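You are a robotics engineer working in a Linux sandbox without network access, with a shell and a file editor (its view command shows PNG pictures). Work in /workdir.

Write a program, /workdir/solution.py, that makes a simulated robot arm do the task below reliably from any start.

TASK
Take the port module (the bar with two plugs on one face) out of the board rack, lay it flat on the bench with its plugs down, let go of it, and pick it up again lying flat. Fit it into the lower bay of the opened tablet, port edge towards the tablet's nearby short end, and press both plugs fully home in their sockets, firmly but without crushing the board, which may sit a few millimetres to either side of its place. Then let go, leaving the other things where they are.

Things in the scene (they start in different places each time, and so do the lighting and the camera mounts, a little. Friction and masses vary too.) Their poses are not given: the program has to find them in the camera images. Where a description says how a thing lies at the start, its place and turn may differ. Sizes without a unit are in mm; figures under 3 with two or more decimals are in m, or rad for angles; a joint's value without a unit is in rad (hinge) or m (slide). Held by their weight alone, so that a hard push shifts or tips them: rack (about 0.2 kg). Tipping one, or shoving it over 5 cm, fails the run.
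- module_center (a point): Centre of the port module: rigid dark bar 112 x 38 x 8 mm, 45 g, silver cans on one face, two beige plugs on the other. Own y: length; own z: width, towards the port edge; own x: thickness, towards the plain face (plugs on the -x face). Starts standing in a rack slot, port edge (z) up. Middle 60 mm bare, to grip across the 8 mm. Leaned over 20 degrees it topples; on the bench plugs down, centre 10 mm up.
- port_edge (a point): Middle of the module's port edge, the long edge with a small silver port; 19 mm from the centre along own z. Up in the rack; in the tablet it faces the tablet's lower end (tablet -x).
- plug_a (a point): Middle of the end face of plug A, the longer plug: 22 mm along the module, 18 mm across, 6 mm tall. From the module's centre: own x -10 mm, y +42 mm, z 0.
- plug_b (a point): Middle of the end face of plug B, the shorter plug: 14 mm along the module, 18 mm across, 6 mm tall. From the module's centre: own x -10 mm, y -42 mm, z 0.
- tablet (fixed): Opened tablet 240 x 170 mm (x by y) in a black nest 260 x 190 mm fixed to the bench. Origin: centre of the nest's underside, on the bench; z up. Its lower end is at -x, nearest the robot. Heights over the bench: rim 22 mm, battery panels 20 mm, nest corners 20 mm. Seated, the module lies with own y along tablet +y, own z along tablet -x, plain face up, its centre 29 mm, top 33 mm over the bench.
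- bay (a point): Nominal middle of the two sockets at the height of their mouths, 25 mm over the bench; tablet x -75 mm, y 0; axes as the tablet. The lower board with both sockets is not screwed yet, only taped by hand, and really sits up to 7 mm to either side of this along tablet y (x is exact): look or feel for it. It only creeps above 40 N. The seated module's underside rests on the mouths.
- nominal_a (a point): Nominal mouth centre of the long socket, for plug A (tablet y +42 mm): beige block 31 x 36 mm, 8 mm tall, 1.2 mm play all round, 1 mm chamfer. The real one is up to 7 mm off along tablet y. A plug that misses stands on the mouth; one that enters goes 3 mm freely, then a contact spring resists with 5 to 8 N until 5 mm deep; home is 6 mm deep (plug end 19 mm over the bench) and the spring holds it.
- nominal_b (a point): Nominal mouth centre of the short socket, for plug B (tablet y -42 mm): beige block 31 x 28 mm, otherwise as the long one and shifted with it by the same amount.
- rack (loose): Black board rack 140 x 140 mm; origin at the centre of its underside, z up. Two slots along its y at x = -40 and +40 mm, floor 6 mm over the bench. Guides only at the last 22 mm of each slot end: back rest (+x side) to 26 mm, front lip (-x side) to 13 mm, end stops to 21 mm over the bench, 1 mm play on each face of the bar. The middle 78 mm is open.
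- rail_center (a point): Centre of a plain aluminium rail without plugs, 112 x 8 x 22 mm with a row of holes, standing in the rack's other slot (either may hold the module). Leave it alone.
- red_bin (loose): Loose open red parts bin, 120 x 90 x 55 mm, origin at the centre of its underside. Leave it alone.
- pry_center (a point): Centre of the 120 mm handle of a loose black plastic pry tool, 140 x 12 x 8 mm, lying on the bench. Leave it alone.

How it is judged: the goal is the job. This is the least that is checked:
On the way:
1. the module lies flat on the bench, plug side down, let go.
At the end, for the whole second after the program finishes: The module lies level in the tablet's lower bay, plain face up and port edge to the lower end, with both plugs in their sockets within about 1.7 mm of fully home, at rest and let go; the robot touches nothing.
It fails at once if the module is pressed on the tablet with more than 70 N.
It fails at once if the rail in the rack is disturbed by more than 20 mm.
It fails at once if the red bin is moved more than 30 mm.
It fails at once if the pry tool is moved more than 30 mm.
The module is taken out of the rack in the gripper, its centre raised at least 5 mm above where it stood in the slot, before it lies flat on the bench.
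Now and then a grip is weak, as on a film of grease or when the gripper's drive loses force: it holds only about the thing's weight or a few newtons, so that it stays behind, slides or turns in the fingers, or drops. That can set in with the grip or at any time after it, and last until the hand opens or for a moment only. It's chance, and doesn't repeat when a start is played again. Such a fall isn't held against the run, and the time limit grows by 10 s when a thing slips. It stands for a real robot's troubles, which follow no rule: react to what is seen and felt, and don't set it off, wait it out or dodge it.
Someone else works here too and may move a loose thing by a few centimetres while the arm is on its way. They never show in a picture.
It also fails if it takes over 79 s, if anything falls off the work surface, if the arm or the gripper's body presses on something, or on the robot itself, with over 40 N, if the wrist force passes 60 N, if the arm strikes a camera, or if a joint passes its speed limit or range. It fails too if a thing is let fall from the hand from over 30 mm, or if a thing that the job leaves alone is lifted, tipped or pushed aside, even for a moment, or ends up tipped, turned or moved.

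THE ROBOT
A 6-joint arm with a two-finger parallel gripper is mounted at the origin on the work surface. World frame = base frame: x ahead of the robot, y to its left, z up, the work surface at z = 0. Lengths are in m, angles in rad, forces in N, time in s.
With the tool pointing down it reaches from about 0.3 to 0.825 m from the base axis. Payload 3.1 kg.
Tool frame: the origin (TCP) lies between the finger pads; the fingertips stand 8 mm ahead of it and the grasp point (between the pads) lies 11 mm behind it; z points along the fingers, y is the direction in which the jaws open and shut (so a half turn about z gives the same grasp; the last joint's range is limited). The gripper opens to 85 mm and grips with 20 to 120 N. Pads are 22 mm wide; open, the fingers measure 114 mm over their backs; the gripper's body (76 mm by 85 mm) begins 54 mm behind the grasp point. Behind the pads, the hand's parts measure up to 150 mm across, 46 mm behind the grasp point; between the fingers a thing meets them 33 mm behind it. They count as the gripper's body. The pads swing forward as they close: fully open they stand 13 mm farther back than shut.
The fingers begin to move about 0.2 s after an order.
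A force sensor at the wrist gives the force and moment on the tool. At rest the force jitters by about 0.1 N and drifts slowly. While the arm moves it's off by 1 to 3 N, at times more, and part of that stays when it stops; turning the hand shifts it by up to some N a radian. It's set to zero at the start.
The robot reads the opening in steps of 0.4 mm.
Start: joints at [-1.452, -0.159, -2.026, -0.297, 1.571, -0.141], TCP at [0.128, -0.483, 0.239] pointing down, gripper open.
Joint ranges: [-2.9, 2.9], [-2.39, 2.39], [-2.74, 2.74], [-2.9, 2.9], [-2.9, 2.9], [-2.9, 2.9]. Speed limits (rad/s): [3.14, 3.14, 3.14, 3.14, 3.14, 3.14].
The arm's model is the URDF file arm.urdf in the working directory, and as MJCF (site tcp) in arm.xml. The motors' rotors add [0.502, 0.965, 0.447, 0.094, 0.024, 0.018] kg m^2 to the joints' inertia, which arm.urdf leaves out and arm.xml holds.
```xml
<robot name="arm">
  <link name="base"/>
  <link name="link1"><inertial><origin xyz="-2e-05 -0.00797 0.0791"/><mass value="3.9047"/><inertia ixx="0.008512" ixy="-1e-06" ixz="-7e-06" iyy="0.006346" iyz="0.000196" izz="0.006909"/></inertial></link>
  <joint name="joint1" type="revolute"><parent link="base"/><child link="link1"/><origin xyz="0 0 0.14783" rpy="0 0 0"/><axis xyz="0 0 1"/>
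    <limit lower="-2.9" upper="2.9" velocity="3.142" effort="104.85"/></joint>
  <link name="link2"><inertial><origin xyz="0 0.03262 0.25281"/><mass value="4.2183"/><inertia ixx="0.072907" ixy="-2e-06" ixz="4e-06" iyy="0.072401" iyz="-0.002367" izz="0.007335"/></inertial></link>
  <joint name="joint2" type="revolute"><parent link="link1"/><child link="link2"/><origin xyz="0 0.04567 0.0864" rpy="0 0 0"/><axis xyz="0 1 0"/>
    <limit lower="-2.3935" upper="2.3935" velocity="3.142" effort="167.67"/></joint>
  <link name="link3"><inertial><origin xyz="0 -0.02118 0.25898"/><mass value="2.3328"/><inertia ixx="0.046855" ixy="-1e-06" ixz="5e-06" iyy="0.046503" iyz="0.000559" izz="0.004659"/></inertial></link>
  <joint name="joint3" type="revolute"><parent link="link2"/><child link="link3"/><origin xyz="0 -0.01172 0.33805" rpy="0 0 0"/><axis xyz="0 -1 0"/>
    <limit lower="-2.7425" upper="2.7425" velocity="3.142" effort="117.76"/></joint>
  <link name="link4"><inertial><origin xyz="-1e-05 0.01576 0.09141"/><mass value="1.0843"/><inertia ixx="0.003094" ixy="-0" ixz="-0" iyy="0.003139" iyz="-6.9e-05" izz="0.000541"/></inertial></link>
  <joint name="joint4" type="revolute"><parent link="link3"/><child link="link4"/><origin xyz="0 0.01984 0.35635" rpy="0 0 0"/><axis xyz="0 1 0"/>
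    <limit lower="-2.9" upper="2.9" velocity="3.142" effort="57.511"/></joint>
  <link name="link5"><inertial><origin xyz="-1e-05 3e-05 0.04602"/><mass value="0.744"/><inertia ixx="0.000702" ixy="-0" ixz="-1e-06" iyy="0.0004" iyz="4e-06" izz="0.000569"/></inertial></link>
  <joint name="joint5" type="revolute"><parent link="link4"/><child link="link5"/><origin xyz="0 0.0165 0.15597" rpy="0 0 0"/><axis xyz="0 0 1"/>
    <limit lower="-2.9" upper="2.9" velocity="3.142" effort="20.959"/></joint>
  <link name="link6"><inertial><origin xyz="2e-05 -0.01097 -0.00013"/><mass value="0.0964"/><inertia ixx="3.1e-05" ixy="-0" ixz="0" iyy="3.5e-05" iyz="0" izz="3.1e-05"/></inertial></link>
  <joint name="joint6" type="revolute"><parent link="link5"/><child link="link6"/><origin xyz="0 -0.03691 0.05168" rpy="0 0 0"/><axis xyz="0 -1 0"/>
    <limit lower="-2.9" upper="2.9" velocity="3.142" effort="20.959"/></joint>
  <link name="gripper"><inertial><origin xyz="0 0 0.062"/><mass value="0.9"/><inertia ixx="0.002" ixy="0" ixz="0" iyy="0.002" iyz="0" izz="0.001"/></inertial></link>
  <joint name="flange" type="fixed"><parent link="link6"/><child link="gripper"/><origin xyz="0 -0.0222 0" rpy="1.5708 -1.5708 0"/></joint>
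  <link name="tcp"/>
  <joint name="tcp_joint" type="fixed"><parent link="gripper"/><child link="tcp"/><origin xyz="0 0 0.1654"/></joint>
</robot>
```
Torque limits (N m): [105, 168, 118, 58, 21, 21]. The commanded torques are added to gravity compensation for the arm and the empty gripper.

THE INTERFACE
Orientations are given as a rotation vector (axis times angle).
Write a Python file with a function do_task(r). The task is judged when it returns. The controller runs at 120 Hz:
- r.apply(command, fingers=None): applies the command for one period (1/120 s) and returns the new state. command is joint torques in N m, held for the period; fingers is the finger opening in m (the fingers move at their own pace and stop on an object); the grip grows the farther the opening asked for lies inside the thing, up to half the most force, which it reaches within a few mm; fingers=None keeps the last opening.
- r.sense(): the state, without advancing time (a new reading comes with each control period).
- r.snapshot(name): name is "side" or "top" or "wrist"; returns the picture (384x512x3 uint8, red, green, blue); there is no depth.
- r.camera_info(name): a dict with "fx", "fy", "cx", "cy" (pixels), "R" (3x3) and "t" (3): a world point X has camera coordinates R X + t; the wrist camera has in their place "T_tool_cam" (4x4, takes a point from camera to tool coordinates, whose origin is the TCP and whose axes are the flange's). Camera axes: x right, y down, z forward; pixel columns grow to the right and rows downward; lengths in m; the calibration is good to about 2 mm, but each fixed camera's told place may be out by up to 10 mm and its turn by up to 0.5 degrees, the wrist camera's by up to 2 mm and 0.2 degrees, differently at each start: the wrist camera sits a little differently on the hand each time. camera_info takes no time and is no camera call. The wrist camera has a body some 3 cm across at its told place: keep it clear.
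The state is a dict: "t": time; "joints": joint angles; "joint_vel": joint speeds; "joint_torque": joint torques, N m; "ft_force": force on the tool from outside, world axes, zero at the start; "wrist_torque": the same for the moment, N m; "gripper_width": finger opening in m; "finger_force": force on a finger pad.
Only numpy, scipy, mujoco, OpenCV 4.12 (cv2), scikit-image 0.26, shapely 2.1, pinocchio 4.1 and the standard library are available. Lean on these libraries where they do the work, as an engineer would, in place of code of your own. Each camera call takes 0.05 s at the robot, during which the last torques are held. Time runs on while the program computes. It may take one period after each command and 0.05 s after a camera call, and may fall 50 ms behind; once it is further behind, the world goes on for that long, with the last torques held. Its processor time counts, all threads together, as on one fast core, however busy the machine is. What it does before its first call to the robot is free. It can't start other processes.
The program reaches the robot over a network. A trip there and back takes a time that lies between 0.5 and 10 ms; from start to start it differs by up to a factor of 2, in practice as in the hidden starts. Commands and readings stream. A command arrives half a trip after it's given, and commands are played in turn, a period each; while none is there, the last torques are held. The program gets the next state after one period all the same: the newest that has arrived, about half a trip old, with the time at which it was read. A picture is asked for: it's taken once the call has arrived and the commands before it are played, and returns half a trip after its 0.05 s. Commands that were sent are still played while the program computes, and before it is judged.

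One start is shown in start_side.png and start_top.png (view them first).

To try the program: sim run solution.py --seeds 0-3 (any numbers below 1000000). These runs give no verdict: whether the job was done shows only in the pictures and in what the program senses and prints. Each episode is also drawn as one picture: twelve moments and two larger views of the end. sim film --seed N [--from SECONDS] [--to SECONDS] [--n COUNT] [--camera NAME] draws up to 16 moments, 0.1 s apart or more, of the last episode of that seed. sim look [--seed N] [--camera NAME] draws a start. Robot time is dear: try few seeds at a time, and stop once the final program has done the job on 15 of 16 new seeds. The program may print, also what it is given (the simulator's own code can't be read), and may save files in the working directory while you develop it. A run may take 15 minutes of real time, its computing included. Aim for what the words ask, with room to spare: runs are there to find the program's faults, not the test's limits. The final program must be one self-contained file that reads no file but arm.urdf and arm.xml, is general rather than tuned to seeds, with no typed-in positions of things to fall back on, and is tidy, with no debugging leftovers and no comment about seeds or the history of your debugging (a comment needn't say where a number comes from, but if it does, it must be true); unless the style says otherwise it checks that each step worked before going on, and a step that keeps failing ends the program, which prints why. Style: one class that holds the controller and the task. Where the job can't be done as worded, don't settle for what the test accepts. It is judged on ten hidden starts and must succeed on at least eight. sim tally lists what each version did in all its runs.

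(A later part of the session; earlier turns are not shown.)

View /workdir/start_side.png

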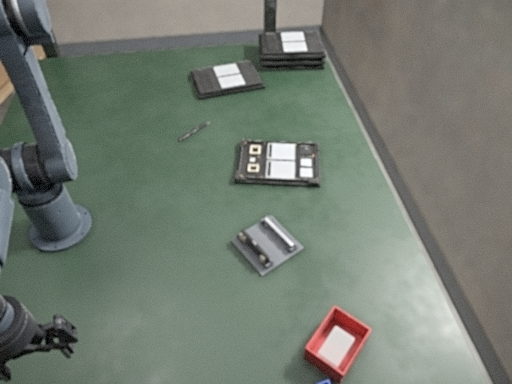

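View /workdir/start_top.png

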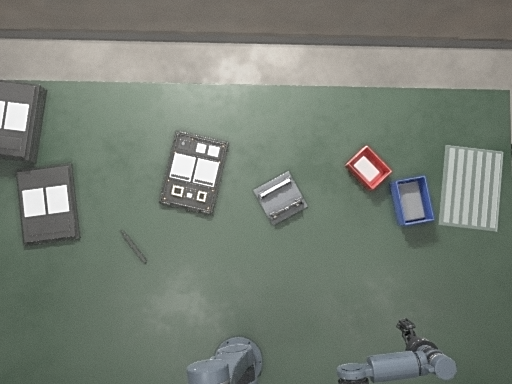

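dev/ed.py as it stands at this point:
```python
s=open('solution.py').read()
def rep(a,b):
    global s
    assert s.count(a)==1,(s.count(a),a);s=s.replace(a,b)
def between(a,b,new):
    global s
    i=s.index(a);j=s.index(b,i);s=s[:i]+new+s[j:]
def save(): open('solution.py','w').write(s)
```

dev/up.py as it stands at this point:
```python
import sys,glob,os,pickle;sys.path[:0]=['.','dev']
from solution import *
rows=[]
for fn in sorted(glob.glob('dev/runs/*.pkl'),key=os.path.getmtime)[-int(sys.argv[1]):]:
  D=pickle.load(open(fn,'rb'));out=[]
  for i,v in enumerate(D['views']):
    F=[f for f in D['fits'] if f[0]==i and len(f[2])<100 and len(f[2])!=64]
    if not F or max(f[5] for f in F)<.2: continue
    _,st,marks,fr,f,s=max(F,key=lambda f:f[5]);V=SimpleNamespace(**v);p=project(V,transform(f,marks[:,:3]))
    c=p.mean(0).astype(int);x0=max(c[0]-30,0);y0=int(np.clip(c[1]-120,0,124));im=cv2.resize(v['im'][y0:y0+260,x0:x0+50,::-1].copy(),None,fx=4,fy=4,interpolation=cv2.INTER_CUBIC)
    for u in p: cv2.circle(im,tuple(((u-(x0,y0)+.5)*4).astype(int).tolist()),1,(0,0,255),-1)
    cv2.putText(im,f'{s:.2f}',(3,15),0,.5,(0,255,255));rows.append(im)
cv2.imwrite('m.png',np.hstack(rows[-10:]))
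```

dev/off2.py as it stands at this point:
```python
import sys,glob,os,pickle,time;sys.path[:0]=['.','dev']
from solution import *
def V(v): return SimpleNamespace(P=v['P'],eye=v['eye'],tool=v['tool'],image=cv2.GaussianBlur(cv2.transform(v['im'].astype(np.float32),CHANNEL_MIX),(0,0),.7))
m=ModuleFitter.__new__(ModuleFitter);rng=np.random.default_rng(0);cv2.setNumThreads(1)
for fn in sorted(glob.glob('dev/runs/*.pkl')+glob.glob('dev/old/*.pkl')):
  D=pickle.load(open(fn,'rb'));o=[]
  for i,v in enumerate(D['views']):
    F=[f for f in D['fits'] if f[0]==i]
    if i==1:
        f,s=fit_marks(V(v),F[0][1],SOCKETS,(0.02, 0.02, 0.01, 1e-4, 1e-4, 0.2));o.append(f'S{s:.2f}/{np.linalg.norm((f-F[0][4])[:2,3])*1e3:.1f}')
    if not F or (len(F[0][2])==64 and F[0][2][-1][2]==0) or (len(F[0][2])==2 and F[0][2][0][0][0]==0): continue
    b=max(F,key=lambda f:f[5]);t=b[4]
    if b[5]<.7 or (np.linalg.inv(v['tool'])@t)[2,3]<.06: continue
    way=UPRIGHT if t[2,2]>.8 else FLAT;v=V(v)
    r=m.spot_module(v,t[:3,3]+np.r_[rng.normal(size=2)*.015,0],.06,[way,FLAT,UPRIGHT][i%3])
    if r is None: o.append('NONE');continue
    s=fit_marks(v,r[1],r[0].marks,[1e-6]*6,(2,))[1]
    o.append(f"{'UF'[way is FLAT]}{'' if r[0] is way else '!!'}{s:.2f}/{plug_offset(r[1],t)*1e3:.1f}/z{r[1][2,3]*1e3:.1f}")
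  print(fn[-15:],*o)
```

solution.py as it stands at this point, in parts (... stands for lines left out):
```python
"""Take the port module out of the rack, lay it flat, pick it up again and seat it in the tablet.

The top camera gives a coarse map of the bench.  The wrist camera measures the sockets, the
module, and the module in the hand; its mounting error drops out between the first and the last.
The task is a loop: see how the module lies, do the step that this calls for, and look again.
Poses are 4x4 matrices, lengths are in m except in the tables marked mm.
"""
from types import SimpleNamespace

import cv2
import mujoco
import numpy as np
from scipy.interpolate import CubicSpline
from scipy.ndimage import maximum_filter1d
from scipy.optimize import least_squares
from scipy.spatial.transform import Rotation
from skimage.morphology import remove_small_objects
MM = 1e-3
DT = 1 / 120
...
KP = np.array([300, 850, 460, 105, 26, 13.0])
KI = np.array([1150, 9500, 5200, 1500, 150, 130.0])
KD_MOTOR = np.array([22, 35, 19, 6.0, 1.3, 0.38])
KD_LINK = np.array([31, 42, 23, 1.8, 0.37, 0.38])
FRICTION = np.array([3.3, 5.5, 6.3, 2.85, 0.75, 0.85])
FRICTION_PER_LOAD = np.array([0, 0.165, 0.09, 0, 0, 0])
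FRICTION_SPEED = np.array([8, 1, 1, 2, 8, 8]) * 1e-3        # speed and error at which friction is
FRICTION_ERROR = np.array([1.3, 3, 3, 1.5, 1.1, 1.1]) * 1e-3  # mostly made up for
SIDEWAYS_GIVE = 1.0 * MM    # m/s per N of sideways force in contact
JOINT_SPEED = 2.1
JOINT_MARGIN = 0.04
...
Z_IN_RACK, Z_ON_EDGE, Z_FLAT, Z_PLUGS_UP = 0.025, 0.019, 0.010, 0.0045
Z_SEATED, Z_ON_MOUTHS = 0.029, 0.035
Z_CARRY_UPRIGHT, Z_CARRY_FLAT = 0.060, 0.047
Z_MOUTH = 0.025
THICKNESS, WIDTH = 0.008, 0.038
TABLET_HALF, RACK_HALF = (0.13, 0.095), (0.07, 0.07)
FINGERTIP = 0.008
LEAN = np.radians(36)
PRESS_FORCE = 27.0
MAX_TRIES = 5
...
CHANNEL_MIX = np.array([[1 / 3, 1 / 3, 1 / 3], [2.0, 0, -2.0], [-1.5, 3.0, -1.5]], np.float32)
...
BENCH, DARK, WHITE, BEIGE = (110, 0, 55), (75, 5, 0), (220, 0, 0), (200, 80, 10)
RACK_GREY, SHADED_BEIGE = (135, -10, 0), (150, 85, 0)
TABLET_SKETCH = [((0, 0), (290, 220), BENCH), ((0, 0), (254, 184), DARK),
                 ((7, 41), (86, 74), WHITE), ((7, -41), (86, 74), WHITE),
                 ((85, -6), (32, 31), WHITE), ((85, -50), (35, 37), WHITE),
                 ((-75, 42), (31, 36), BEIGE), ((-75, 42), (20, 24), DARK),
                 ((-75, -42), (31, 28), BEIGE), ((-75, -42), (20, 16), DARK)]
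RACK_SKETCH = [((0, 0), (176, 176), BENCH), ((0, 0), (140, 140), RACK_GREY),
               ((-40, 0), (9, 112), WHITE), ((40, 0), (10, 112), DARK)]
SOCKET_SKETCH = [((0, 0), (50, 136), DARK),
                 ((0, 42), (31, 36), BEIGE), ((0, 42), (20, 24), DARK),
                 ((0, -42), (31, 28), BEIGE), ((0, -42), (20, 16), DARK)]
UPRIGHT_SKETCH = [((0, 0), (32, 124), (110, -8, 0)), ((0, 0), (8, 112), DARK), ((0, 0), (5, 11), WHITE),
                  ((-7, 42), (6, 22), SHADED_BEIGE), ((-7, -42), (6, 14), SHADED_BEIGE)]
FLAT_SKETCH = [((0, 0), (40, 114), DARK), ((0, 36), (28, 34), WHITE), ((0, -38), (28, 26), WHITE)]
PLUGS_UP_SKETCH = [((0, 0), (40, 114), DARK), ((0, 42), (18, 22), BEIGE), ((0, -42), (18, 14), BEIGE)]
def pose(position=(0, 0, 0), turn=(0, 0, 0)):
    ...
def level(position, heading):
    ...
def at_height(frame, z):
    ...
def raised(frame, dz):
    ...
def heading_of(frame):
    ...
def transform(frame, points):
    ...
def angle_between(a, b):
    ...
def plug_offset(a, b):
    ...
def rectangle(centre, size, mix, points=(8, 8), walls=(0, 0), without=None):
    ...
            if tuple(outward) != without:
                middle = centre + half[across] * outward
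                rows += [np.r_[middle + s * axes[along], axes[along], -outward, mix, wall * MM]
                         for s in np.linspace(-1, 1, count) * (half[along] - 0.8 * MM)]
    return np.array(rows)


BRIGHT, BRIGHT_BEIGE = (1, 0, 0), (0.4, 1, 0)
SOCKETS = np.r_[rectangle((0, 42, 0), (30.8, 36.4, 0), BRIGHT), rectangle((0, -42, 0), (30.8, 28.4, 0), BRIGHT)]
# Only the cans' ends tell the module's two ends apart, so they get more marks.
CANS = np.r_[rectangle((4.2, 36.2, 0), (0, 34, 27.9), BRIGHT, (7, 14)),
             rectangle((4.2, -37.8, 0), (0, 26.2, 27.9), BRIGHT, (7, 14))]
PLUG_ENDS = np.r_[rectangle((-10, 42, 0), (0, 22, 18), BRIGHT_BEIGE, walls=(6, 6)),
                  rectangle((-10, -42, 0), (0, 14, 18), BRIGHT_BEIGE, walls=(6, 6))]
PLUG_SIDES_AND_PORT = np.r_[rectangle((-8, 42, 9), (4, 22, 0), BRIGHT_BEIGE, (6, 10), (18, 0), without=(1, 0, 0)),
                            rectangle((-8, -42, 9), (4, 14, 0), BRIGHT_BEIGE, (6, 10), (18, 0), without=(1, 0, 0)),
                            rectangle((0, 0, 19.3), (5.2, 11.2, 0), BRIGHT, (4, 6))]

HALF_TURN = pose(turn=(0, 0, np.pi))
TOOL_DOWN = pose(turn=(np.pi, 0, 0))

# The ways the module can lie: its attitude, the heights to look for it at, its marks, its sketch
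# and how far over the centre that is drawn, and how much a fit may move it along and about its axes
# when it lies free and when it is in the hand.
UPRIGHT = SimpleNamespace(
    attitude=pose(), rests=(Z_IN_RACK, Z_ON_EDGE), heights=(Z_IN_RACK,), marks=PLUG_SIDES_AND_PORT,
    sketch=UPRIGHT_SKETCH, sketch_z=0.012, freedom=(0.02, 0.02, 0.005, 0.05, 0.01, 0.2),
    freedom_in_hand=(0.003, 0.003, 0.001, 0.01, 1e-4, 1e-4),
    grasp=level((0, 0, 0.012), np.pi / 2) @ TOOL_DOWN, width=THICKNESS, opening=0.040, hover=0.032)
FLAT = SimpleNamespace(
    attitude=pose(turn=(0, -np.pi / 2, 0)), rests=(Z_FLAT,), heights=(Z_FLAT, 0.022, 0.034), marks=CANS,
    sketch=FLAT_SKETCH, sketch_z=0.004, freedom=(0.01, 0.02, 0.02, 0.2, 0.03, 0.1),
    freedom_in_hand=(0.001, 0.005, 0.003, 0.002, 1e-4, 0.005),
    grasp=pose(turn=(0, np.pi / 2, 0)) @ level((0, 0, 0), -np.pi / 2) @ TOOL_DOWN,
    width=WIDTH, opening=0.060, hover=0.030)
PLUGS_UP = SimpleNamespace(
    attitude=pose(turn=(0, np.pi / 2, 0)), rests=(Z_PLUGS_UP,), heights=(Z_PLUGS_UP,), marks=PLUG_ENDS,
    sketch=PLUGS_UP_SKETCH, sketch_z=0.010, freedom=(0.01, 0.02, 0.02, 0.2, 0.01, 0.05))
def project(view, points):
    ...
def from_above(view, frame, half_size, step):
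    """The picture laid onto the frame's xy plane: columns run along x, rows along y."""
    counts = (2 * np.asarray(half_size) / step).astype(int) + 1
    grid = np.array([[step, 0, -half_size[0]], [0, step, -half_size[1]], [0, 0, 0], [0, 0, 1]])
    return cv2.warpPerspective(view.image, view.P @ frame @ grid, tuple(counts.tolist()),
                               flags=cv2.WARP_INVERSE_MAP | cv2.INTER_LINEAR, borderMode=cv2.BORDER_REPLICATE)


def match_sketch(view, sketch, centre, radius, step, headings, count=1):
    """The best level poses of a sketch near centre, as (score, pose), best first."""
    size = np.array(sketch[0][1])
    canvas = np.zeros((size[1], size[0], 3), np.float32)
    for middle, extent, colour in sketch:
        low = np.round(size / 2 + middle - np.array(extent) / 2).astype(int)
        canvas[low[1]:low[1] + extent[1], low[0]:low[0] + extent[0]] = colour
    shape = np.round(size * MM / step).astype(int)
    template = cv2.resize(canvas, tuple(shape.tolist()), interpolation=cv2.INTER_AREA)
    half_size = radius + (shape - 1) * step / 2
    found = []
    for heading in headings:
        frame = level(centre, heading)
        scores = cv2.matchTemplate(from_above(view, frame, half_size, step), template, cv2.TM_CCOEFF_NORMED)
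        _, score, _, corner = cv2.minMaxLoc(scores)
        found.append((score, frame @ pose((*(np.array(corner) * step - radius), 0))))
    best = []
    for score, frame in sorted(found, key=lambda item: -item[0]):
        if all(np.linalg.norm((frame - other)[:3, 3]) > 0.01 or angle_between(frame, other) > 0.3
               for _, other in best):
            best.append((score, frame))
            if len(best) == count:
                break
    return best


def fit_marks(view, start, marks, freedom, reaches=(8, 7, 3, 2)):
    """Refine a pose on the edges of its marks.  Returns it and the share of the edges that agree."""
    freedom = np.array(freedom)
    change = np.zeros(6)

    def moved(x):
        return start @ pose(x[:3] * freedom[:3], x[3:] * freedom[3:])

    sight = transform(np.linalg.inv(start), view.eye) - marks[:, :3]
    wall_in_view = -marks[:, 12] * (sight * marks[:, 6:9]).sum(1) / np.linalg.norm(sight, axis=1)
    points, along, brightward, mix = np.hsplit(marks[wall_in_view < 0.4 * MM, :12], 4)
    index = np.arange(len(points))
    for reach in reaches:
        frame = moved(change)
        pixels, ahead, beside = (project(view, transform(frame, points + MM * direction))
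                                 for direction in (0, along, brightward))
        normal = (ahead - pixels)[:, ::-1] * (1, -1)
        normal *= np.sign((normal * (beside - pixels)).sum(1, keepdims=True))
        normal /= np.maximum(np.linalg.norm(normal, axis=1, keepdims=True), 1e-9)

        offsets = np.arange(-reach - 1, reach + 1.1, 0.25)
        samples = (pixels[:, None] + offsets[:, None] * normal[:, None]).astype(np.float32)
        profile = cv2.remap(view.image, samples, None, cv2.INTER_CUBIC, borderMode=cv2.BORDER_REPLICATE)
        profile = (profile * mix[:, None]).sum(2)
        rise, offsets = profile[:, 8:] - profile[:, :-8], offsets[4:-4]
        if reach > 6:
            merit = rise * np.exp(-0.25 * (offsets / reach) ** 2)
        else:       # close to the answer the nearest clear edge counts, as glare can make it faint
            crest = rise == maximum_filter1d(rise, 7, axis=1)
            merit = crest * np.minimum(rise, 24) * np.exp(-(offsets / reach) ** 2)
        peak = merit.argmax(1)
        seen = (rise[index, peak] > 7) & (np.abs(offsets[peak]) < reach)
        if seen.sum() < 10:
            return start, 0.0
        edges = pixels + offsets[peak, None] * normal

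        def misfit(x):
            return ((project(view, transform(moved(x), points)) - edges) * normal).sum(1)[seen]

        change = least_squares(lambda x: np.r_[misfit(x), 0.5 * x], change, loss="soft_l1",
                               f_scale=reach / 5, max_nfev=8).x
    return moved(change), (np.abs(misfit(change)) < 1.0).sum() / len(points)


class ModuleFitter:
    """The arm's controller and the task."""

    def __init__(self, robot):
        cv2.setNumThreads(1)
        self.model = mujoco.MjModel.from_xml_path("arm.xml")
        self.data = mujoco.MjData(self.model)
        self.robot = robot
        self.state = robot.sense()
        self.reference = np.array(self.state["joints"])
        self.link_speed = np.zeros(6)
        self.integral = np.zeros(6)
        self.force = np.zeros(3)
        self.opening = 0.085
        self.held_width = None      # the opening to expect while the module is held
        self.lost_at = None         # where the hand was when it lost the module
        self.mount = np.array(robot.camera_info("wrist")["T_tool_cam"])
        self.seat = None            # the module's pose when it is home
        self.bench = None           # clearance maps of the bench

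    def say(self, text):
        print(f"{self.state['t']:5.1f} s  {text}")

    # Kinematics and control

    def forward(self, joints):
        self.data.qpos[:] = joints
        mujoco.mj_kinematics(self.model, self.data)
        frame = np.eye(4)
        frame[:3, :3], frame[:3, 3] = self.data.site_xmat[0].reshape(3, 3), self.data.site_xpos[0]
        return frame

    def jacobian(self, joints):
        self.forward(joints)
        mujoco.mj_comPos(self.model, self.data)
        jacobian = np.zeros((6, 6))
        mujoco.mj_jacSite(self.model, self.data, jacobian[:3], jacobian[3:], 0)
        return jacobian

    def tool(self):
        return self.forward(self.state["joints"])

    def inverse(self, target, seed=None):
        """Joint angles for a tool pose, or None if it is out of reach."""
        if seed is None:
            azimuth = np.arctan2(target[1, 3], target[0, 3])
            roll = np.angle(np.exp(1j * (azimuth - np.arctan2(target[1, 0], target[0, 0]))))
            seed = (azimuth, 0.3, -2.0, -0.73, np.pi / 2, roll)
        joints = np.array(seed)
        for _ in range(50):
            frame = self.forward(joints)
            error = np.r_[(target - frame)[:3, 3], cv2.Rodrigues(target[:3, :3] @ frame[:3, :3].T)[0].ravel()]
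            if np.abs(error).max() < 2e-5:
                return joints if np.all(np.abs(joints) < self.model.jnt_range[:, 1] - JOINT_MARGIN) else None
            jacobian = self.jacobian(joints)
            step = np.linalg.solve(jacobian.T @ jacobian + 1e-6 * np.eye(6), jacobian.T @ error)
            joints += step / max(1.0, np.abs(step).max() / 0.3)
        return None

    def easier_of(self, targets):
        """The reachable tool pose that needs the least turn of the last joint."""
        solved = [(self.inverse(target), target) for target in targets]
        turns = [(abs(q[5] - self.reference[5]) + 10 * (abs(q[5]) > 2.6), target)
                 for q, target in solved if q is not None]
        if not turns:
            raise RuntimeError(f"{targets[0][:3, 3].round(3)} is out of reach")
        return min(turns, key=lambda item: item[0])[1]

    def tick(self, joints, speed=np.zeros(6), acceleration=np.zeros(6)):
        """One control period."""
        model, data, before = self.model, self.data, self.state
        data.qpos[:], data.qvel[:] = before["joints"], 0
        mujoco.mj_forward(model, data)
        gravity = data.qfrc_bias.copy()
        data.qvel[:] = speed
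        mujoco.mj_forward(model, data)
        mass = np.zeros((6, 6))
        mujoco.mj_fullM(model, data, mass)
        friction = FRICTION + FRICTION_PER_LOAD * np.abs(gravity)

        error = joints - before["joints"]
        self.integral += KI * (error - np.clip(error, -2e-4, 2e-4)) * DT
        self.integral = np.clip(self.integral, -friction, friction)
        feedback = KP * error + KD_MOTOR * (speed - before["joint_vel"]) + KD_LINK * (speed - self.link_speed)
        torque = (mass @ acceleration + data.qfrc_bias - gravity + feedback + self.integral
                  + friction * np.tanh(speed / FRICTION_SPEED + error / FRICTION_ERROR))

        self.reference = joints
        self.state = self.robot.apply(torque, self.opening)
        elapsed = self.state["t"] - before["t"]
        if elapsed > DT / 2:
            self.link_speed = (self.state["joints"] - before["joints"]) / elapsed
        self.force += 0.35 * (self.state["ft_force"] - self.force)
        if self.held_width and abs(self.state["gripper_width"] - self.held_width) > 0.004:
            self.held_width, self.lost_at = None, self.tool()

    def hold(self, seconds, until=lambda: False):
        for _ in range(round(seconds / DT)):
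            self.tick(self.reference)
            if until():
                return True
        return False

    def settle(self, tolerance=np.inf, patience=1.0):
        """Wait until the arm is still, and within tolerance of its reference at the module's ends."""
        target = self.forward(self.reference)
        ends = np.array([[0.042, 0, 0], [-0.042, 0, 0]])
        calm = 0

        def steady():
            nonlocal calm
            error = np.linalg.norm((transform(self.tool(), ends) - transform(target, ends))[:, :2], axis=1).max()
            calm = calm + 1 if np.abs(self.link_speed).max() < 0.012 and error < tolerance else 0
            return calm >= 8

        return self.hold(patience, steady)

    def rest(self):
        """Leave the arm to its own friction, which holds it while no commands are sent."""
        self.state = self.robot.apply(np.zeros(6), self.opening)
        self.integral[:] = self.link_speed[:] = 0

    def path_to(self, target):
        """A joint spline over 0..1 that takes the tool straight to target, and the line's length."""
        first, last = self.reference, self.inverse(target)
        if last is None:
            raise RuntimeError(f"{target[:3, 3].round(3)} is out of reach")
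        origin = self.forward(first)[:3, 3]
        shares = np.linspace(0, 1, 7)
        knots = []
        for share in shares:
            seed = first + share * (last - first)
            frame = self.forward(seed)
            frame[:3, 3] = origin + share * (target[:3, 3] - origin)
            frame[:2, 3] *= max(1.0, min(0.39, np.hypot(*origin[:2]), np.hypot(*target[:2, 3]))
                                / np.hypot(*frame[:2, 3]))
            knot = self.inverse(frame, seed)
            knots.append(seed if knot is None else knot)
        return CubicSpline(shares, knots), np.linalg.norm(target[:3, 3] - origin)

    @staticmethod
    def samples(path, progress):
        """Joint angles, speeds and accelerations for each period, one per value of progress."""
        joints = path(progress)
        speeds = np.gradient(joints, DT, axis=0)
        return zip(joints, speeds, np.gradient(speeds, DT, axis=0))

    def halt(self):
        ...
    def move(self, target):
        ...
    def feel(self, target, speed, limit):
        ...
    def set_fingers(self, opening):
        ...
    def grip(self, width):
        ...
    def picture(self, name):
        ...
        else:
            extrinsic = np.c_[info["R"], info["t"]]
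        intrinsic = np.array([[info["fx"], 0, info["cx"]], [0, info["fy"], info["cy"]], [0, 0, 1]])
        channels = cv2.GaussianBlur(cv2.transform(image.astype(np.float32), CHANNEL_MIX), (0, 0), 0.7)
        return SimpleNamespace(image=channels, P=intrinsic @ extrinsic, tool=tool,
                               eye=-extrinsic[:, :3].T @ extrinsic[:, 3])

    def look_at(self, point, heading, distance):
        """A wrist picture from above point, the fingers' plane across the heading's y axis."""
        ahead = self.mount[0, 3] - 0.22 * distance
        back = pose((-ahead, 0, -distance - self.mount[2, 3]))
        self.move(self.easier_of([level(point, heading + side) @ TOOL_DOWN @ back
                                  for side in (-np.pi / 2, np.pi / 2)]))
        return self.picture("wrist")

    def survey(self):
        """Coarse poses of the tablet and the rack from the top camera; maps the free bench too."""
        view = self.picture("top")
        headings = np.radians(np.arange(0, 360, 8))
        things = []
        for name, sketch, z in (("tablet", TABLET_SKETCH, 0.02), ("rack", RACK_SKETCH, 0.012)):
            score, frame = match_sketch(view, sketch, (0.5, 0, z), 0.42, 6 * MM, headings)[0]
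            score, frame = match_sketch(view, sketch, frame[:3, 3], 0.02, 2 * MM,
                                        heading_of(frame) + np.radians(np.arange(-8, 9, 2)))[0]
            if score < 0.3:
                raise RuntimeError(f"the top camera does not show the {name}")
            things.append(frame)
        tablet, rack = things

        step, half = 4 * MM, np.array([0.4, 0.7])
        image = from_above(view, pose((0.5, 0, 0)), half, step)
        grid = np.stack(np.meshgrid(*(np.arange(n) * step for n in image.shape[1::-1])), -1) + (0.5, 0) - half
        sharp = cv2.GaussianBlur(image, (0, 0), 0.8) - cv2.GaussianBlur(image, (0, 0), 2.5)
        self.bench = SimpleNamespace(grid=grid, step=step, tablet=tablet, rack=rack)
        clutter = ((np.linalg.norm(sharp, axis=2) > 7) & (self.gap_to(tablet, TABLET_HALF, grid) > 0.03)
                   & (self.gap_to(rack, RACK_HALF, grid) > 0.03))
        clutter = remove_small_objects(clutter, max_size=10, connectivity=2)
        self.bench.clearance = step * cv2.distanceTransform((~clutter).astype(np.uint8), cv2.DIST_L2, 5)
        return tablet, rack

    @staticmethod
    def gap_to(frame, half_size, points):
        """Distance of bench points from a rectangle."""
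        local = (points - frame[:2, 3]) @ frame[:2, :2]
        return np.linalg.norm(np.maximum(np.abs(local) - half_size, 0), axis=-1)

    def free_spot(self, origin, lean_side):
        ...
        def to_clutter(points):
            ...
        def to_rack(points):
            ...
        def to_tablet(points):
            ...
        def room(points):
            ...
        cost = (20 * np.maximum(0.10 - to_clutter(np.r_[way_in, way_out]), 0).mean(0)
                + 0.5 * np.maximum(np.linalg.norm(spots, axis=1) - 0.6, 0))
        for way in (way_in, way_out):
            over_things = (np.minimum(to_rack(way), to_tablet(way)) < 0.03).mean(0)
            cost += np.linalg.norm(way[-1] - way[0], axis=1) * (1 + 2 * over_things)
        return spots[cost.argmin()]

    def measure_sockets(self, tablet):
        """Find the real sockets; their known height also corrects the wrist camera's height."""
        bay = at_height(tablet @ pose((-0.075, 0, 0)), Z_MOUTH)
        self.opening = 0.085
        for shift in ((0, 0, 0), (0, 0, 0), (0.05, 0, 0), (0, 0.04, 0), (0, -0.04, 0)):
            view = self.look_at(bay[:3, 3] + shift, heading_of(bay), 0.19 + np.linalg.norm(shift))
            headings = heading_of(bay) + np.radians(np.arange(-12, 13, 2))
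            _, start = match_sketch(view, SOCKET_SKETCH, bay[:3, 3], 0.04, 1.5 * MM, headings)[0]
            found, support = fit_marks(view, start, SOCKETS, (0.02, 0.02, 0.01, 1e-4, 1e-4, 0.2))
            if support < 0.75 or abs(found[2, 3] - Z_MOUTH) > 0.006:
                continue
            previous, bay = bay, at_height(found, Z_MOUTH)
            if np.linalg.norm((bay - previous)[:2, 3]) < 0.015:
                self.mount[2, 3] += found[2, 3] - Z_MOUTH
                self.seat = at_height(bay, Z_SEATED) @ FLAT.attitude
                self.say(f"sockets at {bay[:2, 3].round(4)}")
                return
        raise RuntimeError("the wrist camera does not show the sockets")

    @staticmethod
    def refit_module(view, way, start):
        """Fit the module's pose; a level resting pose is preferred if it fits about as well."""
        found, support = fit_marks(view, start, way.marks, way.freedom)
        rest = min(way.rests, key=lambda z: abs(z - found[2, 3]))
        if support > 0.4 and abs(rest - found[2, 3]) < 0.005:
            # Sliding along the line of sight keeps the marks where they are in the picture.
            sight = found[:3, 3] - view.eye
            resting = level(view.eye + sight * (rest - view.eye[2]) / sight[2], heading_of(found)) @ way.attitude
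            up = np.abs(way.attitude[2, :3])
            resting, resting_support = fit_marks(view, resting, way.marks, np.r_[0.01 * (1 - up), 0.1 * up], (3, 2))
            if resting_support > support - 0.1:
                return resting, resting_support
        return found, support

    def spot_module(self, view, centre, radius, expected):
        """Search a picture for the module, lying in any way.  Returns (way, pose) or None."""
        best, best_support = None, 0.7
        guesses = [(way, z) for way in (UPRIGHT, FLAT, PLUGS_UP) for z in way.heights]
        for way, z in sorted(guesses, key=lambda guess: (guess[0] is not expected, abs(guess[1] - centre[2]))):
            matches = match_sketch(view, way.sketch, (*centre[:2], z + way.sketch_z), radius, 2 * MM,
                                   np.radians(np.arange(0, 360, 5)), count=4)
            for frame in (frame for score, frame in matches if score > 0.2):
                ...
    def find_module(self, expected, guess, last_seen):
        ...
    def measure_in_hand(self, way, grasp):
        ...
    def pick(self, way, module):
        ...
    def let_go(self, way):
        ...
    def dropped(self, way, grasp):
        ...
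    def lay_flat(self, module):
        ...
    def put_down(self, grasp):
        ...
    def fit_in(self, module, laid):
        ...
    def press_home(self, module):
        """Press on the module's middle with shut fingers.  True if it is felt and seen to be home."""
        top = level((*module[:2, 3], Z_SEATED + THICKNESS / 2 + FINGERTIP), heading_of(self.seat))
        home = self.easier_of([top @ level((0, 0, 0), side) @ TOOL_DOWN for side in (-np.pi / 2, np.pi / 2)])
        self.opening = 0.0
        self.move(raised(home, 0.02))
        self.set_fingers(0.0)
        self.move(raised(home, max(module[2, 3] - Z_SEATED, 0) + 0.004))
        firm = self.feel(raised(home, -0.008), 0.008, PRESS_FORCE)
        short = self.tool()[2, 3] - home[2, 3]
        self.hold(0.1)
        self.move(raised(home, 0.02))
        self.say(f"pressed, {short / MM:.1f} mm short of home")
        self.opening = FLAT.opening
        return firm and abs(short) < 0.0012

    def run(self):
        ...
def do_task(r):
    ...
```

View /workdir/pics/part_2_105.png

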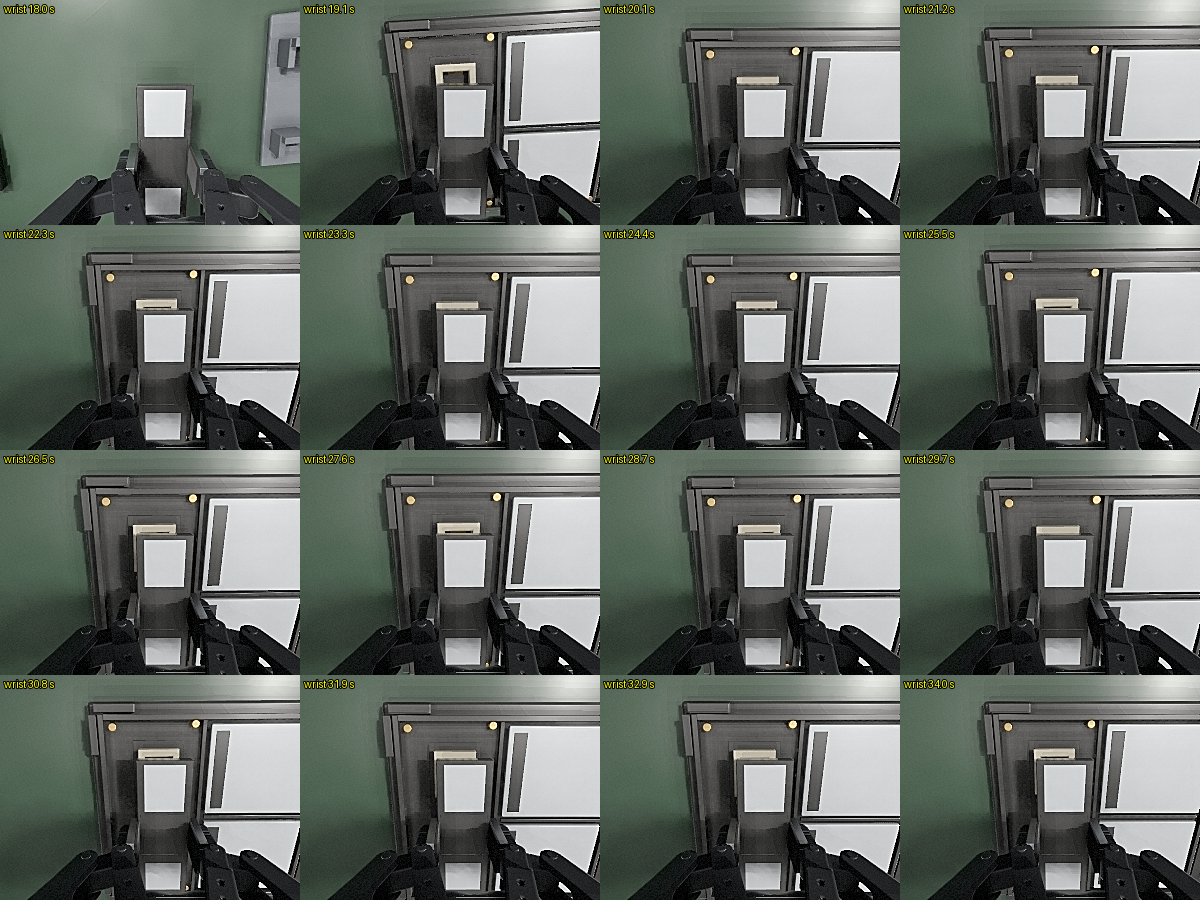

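```bash
cd /workdir; cat > dev/edit8.py <<'E'
from ed import *
between('    def look_at(','    def survey','''    def viewpoint(self, point, turn, distance):
        """The tool pose, pointing down with this turn, from which the wrist camera sees point well."""
        ahead = self.mount[0, 3] - 0.22 * distance
        return level(point, turn) @ TOOL_DOWN @ pose((-ahead, 0, -distance - self.mount[2, 3]))

    def look_at(self, point, heading, distance):
        """A wrist picture from above point, with the hand turned as for gripping a module of this heading."""
        self.move(self.easier_of([self.viewpoint(point, heading + side, distance) for side in ACROSS]))
        return self.picture("wrist")

''')
rep("for side in (-np.pi / 2, np.pi / 2)])","for side in ACROSS])")
rep("HALF_TURN = ","ACROSS = (-np.pi / 2, np.pi / 2)\nHALF_TURN = ")
between('    def measure_sockets','    @staticmethod\n    def refit','''    def measure_sockets(self, tablet):
        """Find the real sockets, and the wrist camera's real place on the hand.

        The camera's error turns with the hand and the sockets stay, so views with the hand
        turned in different ways tell the two apart.
        """
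        bay = at_height(tablet @ pose((-0.075, 0, 0)), Z_MOUTH)
        sightings = []
        for turn, distance in ((-90, 0.19), (0, 0.19), (90, 0.19), (45, 0.22), (-45, 0.22)):
            target = self.viewpoint(bay[:3, 3], heading_of(bay) + np.radians(turn), distance)
            if self.inverse(target) is None:
                continue
            self.move(target)
            view = self.picture("wrist")
            headings = heading_of(bay) + np.radians(np.arange(-12, 13, 2))
            _, start = match_sketch(view, SOCKET_SKETCH, bay[:3, 3], 0.04, 1.5 * MM, headings)[0]
            found, support = fit_marks(view, start, SOCKETS, (0.02, 0.02, 0.01, 1e-4, 1e-4, 0.2))
            if support > 0.75 and abs(found[2, 3] - Z_MOUTH) < 0.006:
                sightings.append((view.tool, found))
                bay = at_height(found, Z_MOUTH)
            if len(sightings) == 3:
                break
        if len(sightings) < 2:
            raise RuntimeError("the wrist camera does not show the sockets")
        matrix = np.vstack([np.c_[np.eye(3)[:, :2], -tool[:3, :3]] for tool, _ in sightings])
        seen = np.concatenate([found[:3, 3] - (0, 0, Z_MOUTH) for _, found in sightings])
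        solution = np.linalg.lstsq(matrix, seen, rcond=None)[0]
        misfit = np.abs(matrix @ solution - seen).max()
        if misfit > 0.003:
            raise RuntimeError("the views of the sockets do not agree")
        self.mount[:3, 3] += solution[2:]
        heading = np.angle(sum(np.exp(1j * heading_of(found)) for _, found in sightings))
        self.seat = level((*solution[:2], Z_SEATED), heading) @ FLAT.attitude
        self.say(f"sockets at {solution[:2].round(4)}, camera off by {(solution[2:] / MM).round(1)} mm, "
                 f"views agree to {misfit / MM:.1f} mm")

''')
rep('''The wrist camera measures the sockets, the
module, and the module in the hand; its mounting error drops out between the first and the last.''','''The wrist camera measures the sockets, which
also calibrates its mount, and then the module, both where it lies and in the hand.''')
rep('BRIGHT, BRIGHT_BEIGE = (1, 0, 0), (0.4, 1, 0)','BRIGHT, BRIGHT_BEIGE = (1, 0, 0), (0, 0.7, 0)')
rep('def match_sketch(view, sketch, centre, radius, step, headings, count=1):','def match_sketch(view, sketch, centre, radius, step, headings, count=1, weights=(1, 1, 1)):')
rep('''    template = cv2.resize(canvas, tuple(shape.tolist()), interpolation=cv2.INTER_AREA)
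''','''    weights = np.float32(weights)
    template = weights * cv2.resize(canvas, tuple(shape.tolist()), interpolation=cv2.INTER_AREA)
    view = SimpleNamespace(P=view.P, image=weights * view.image)
''')
save()
E
PYTHONPATH=dev python dev/edit8.py
cat > dev/off3.py <<'E'
import sys,glob,os,pickle,time;sys.path[:0]=['.','dev']
from solution import *
def V(v): return SimpleNamespace(P=v['P'],eye=v['eye'],tool=v['tool'],image=cv2.GaussianBlur(cv2.transform(v['im'].astype(np.float32),CHANNEL_MIX),(0,0),.7))
cv2.setNumThreads(1);rng=np.random.default_rng(0);res={}
for fn in sorted(glob.glob('dev/runs/*.pkl')+glob.glob('dev/old/*.pkl')):
  D=pickle.load(open(fn,'rb'))
  T=[f for f in D['fits'] if f[4][2,2]>.9 and abs(f[4][2,3]-.025)<.001 and f[5]>.7 and not(len(f[2])==64 and f[2][-1][2]==0) and len(f[2])!=2]
  if not T: continue
  b=max(T,key=lambda f:f[5]-f[0]*.001);t=b[4]
  for i in ([3,4,6,7,8,10] if '99069' in fn else [b[0]]):
    v=V(D['views'][i]);c=(*t[:2,3]+rng.normal(size=2)*.015,.037);o=[]
    for w in [(1,1,1),(.5,1,.3),(.3,1,0)]:
      m=match_sketch(v,UPRIGHT_SKETCH,c,.1,2*MM,np.radians(np.arange(0,360,5)),4,w)
      r=[ModuleFitter.refit_module(v,UPRIGHT,at_height(f,.025)) for s,f in m]
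      good=[(round(s,2),round(float(x[1]),2),round(plug_offset(x[0],t)*1e3,1)) for (s,f),x in zip(m,r) if plug_offset(x[0],t)<.003]
      bad=[(round(s,2),round(float(x[1]),2)) for (s,f),x in zip(m,r) if plug_offset(x[0],t)>=.003]
      o.append(f"{[float(x) for x in good[0]] if good else 'MISS'} bad {max(x[0] for x in bad)},{max(x[1] for x in bad)}".ljust(36))
    print(fn[-15:-10],i,*o)
E
OMP_NUM_THREADS=1 python dev/off3.py
```

```text
00350 2 [0.41, 0.98, 0.1] bad 0.26,0.45      [0.53, 0.98, 0.1] bad 0.39,0.45      [0.63, 0.98, 0.1] bad 0.54,0.38     
05091 2 [0.28, 1.0, 0.2] bad 0.29,0.26       [0.45, 1.0, 0.2] bad 0.4,0.4         [0.6, 1.0, 0.2] bad 0.55,0.34       
08814 3 [0.56, 0.98, 0.3] bad 0.28,0.31      [0.68, 0.98, 0.3] bad 0.43,0.64      [0.77, 0.98, 0.3] bad 0.58,0.38     
09925 3 [0.42, 1.0, 0.3] bad 0.26,0.28       [0.57, 1.0, 0.3] bad 0.39,0.34       [0.68, 1.0, 0.3] bad 0.53,0.34      
10231 2 [0.36, 1.0, 0.0] bad 0.28,0.31       [0.5, 1.0, 0.0] bad 0.3,0.31         [0.64, 1.0, 0.0] bad 0.44,0.31      
10231 2 [0.34, 1.0, 0.1] bad 0.28,0.31       [0.51, 1.0, 0.1] bad 0.36,0.28       [0.65, 1.0, 0.1] bad 0.49,0.26      
10748 2 [0.46, 1.0, 0.2] bad 0.29,0.66       [0.6, 1.0, 0.2] bad 0.47,0.64        [0.71, 1.0, 0.2] bad 0.59,0.64      
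10748 2 [0.48, 1.0, 0.1] bad 0.33,0.66       [0.62, 1.0, 0.1] bad 0.51,0.66       [0.72, 1.0, 0.1] bad 0.62,0.66      
10921 3 [0.51, 0.96, 0.3] bad 0.32,0.5       [0.63, 0.96, 0.3] bad 0.49,0.5       [0.72, 0.98, 0.3] bad 0.6,0.52      
63534 2 [0.45, 1.0, 0.1] bad 0.25,0.42       [0.6, 1.0, 0.1] bad 0.42,0.59        [0.74, 1.0, 0.1] bad 0.56,0.59      
68264 2 [0.56, 1.0, 0.3] bad 0.29,0.64       [0.69, 1.0, 0.3] bad 0.47,0.48       [0.79, 1.0, 0.3] bad 0.59,0.48      
71006 2 [0.46, 1.0, 0.1] bad 0.24,0.59       [0.63, 1.0, 0.1] bad 0.44,0.59       [0.75, 1.0, 0.1] bad 0.57,0.59      
73550 2 [0.43, 0.98, 0.1] bad 0.27,0.38      [0.6, 0.98, 0.1] bad 0.47,0.6        [0.71, 0.98, 0.1] bad 0.61,0.6      
78547 3 [0.47, 1.0, 0.2] bad 0.28,0.31       [0.6, 1.0, 0.2] bad 0.43,0.4         [0.71, 1.0, 0.2] bad 0.56,0.4       
78547 2 [0.44, 0.97, 0.7] bad 0.25,0.0       [0.57, 0.97, 0.7] bad 0.39,0.38      [0.67, 0.97, 0.7] bad 0.55,0.38     
78547 3 [0.51, 1.0, 0.5] bad 0.27,0.4        [0.68, 1.0, 0.5] bad 0.41,0.46       [0.8, 1.0, 0.5] bad 0.54,0.46       
78547 3 [0.38, 1.0, 0.0] bad 0.29,0.6        [0.55, 1.0, 0.0] bad 0.4,0.38        [0.68, 1.0, 0.0] bad 0.52,0.38      
78751 3 [0.33, 1.0, 0.1] bad 0.25,0.19       [0.42, 1.0, 0.1] bad 0.36,0.37       [0.51, 1.0, 0.1] bad 0.53,0.37      
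89412 3 [0.3, 1.0, 0.3] bad 0.28,0.38        [0.39, 1.0, 0.3] bad 0.31,0.31       [0.5, 1.0, 0.3] bad 0.44,0.31       
89412 2 [0.29, 1.0, 0.5] bad 0.27,0.38       [0.37, 1.0, 0.5] bad 0.32,0.31       [0.49, 1.0, 0.4] bad 0.43,0.31      
91046 4 [0.37, 1.0, 0.2] bad 0.24,0.21       [0.53, 1.0, 0.2] bad 0.37,0.37       [0.66, 1.0, 0.2] bad 0.52,0.37      
92683 2 [0.43, 0.95, 0.3] bad 0.28,0.31      [0.55, 0.95, 0.3] bad 0.41,0.38      [0.66, 0.95, 0.3] bad 0.55,0.38     
99511 2 [0.42, 1.0, 0.2] bad 0.27,0.59       [0.54, 1.0, 0.2] bad 0.45,0.59       [0.64, 1.0, 0.2] bad 0.58,0.38      
01226 2 [0.47, 1.0, 0.1] bad 0.26,0.6        [0.62, 1.0, 0.1] bad 0.45,0.6        [0.74, 1.0, 0.1] bad 0.57,0.6       
11143 3 [0.5, 0.98, 0.2] bad 0.28,0.4        [0.65, 1.0, 0.1] bad 0.45,0.4        [0.75, 1.0, 0.1] bad 0.61,0.31      
13516 2 [0.46, 1.0, 0.2] bad 0.26,0.62       [0.6, 1.0, 0.2] bad 0.46,0.62        [0.71, 1.0, 0.2] bad 0.58,0.62      
70056 2 [0.47, 1.0, 0.1] bad 0.24,0.23       [0.59, 1.0, 0.1] bad 0.41,0.38       [0.67, 1.0, 0.1] bad 0.52,0.38      
76323 2 [0.51, 1.0, 0.1] bad 0.37,0.71       [0.66, 1.0, 0.1] bad 0.54,0.71       [0.78, 1.0, 0.1] bad 0.64,0.71      
83677 2 [0.35, 0.97, 0.4] bad 0.23,0.33      [0.49, 0.98, 0.4] bad 0.37,0.45      [0.61, 0.98, 0.4] bad 0.53,0.24     
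99069 3 MISS bad 0.28,0.37                   [0.3, 0.97, 0.6] bad 0.34,0.33       [0.45, 0.97, 0.6] bad 0.49,0.33     
99069 4 [0.27, 0.97, 0.5] bad 0.27,0.27      [0.37, 0.97, 0.5] bad 0.27,0.19      [0.49, 0.97, 0.6] bad 0.4,0.38      
99069 6 MISS bad 0.29,0.38                   [0.39, 1.0, 0.6] bad 0.4,0.33        [0.51, 1.0, 0.6] bad 0.45,0.33      
99069 7 [0.29, 1.0, 0.5] bad 0.26,0.41       [0.43, 1.0, 0.5] bad 0.31,0.63       [0.56, 1.0, 0.5] bad 0.45,0.37      
99069 8 [0.21, 0.91, 0.8] bad 0.29,0.24      [0.31, 0.9, 0.8] bad 0.3,0.28        [0.47, 0.9, 0.8] bad 0.45,0.22      
99069 10 [0.5, 1.0, 2.3] bad 0.27,0.19        [0.65, 1.0, 2.3] bad 0.33,0.33       [0.75, 1.0, 2.3] bad 0.45,0.33
```

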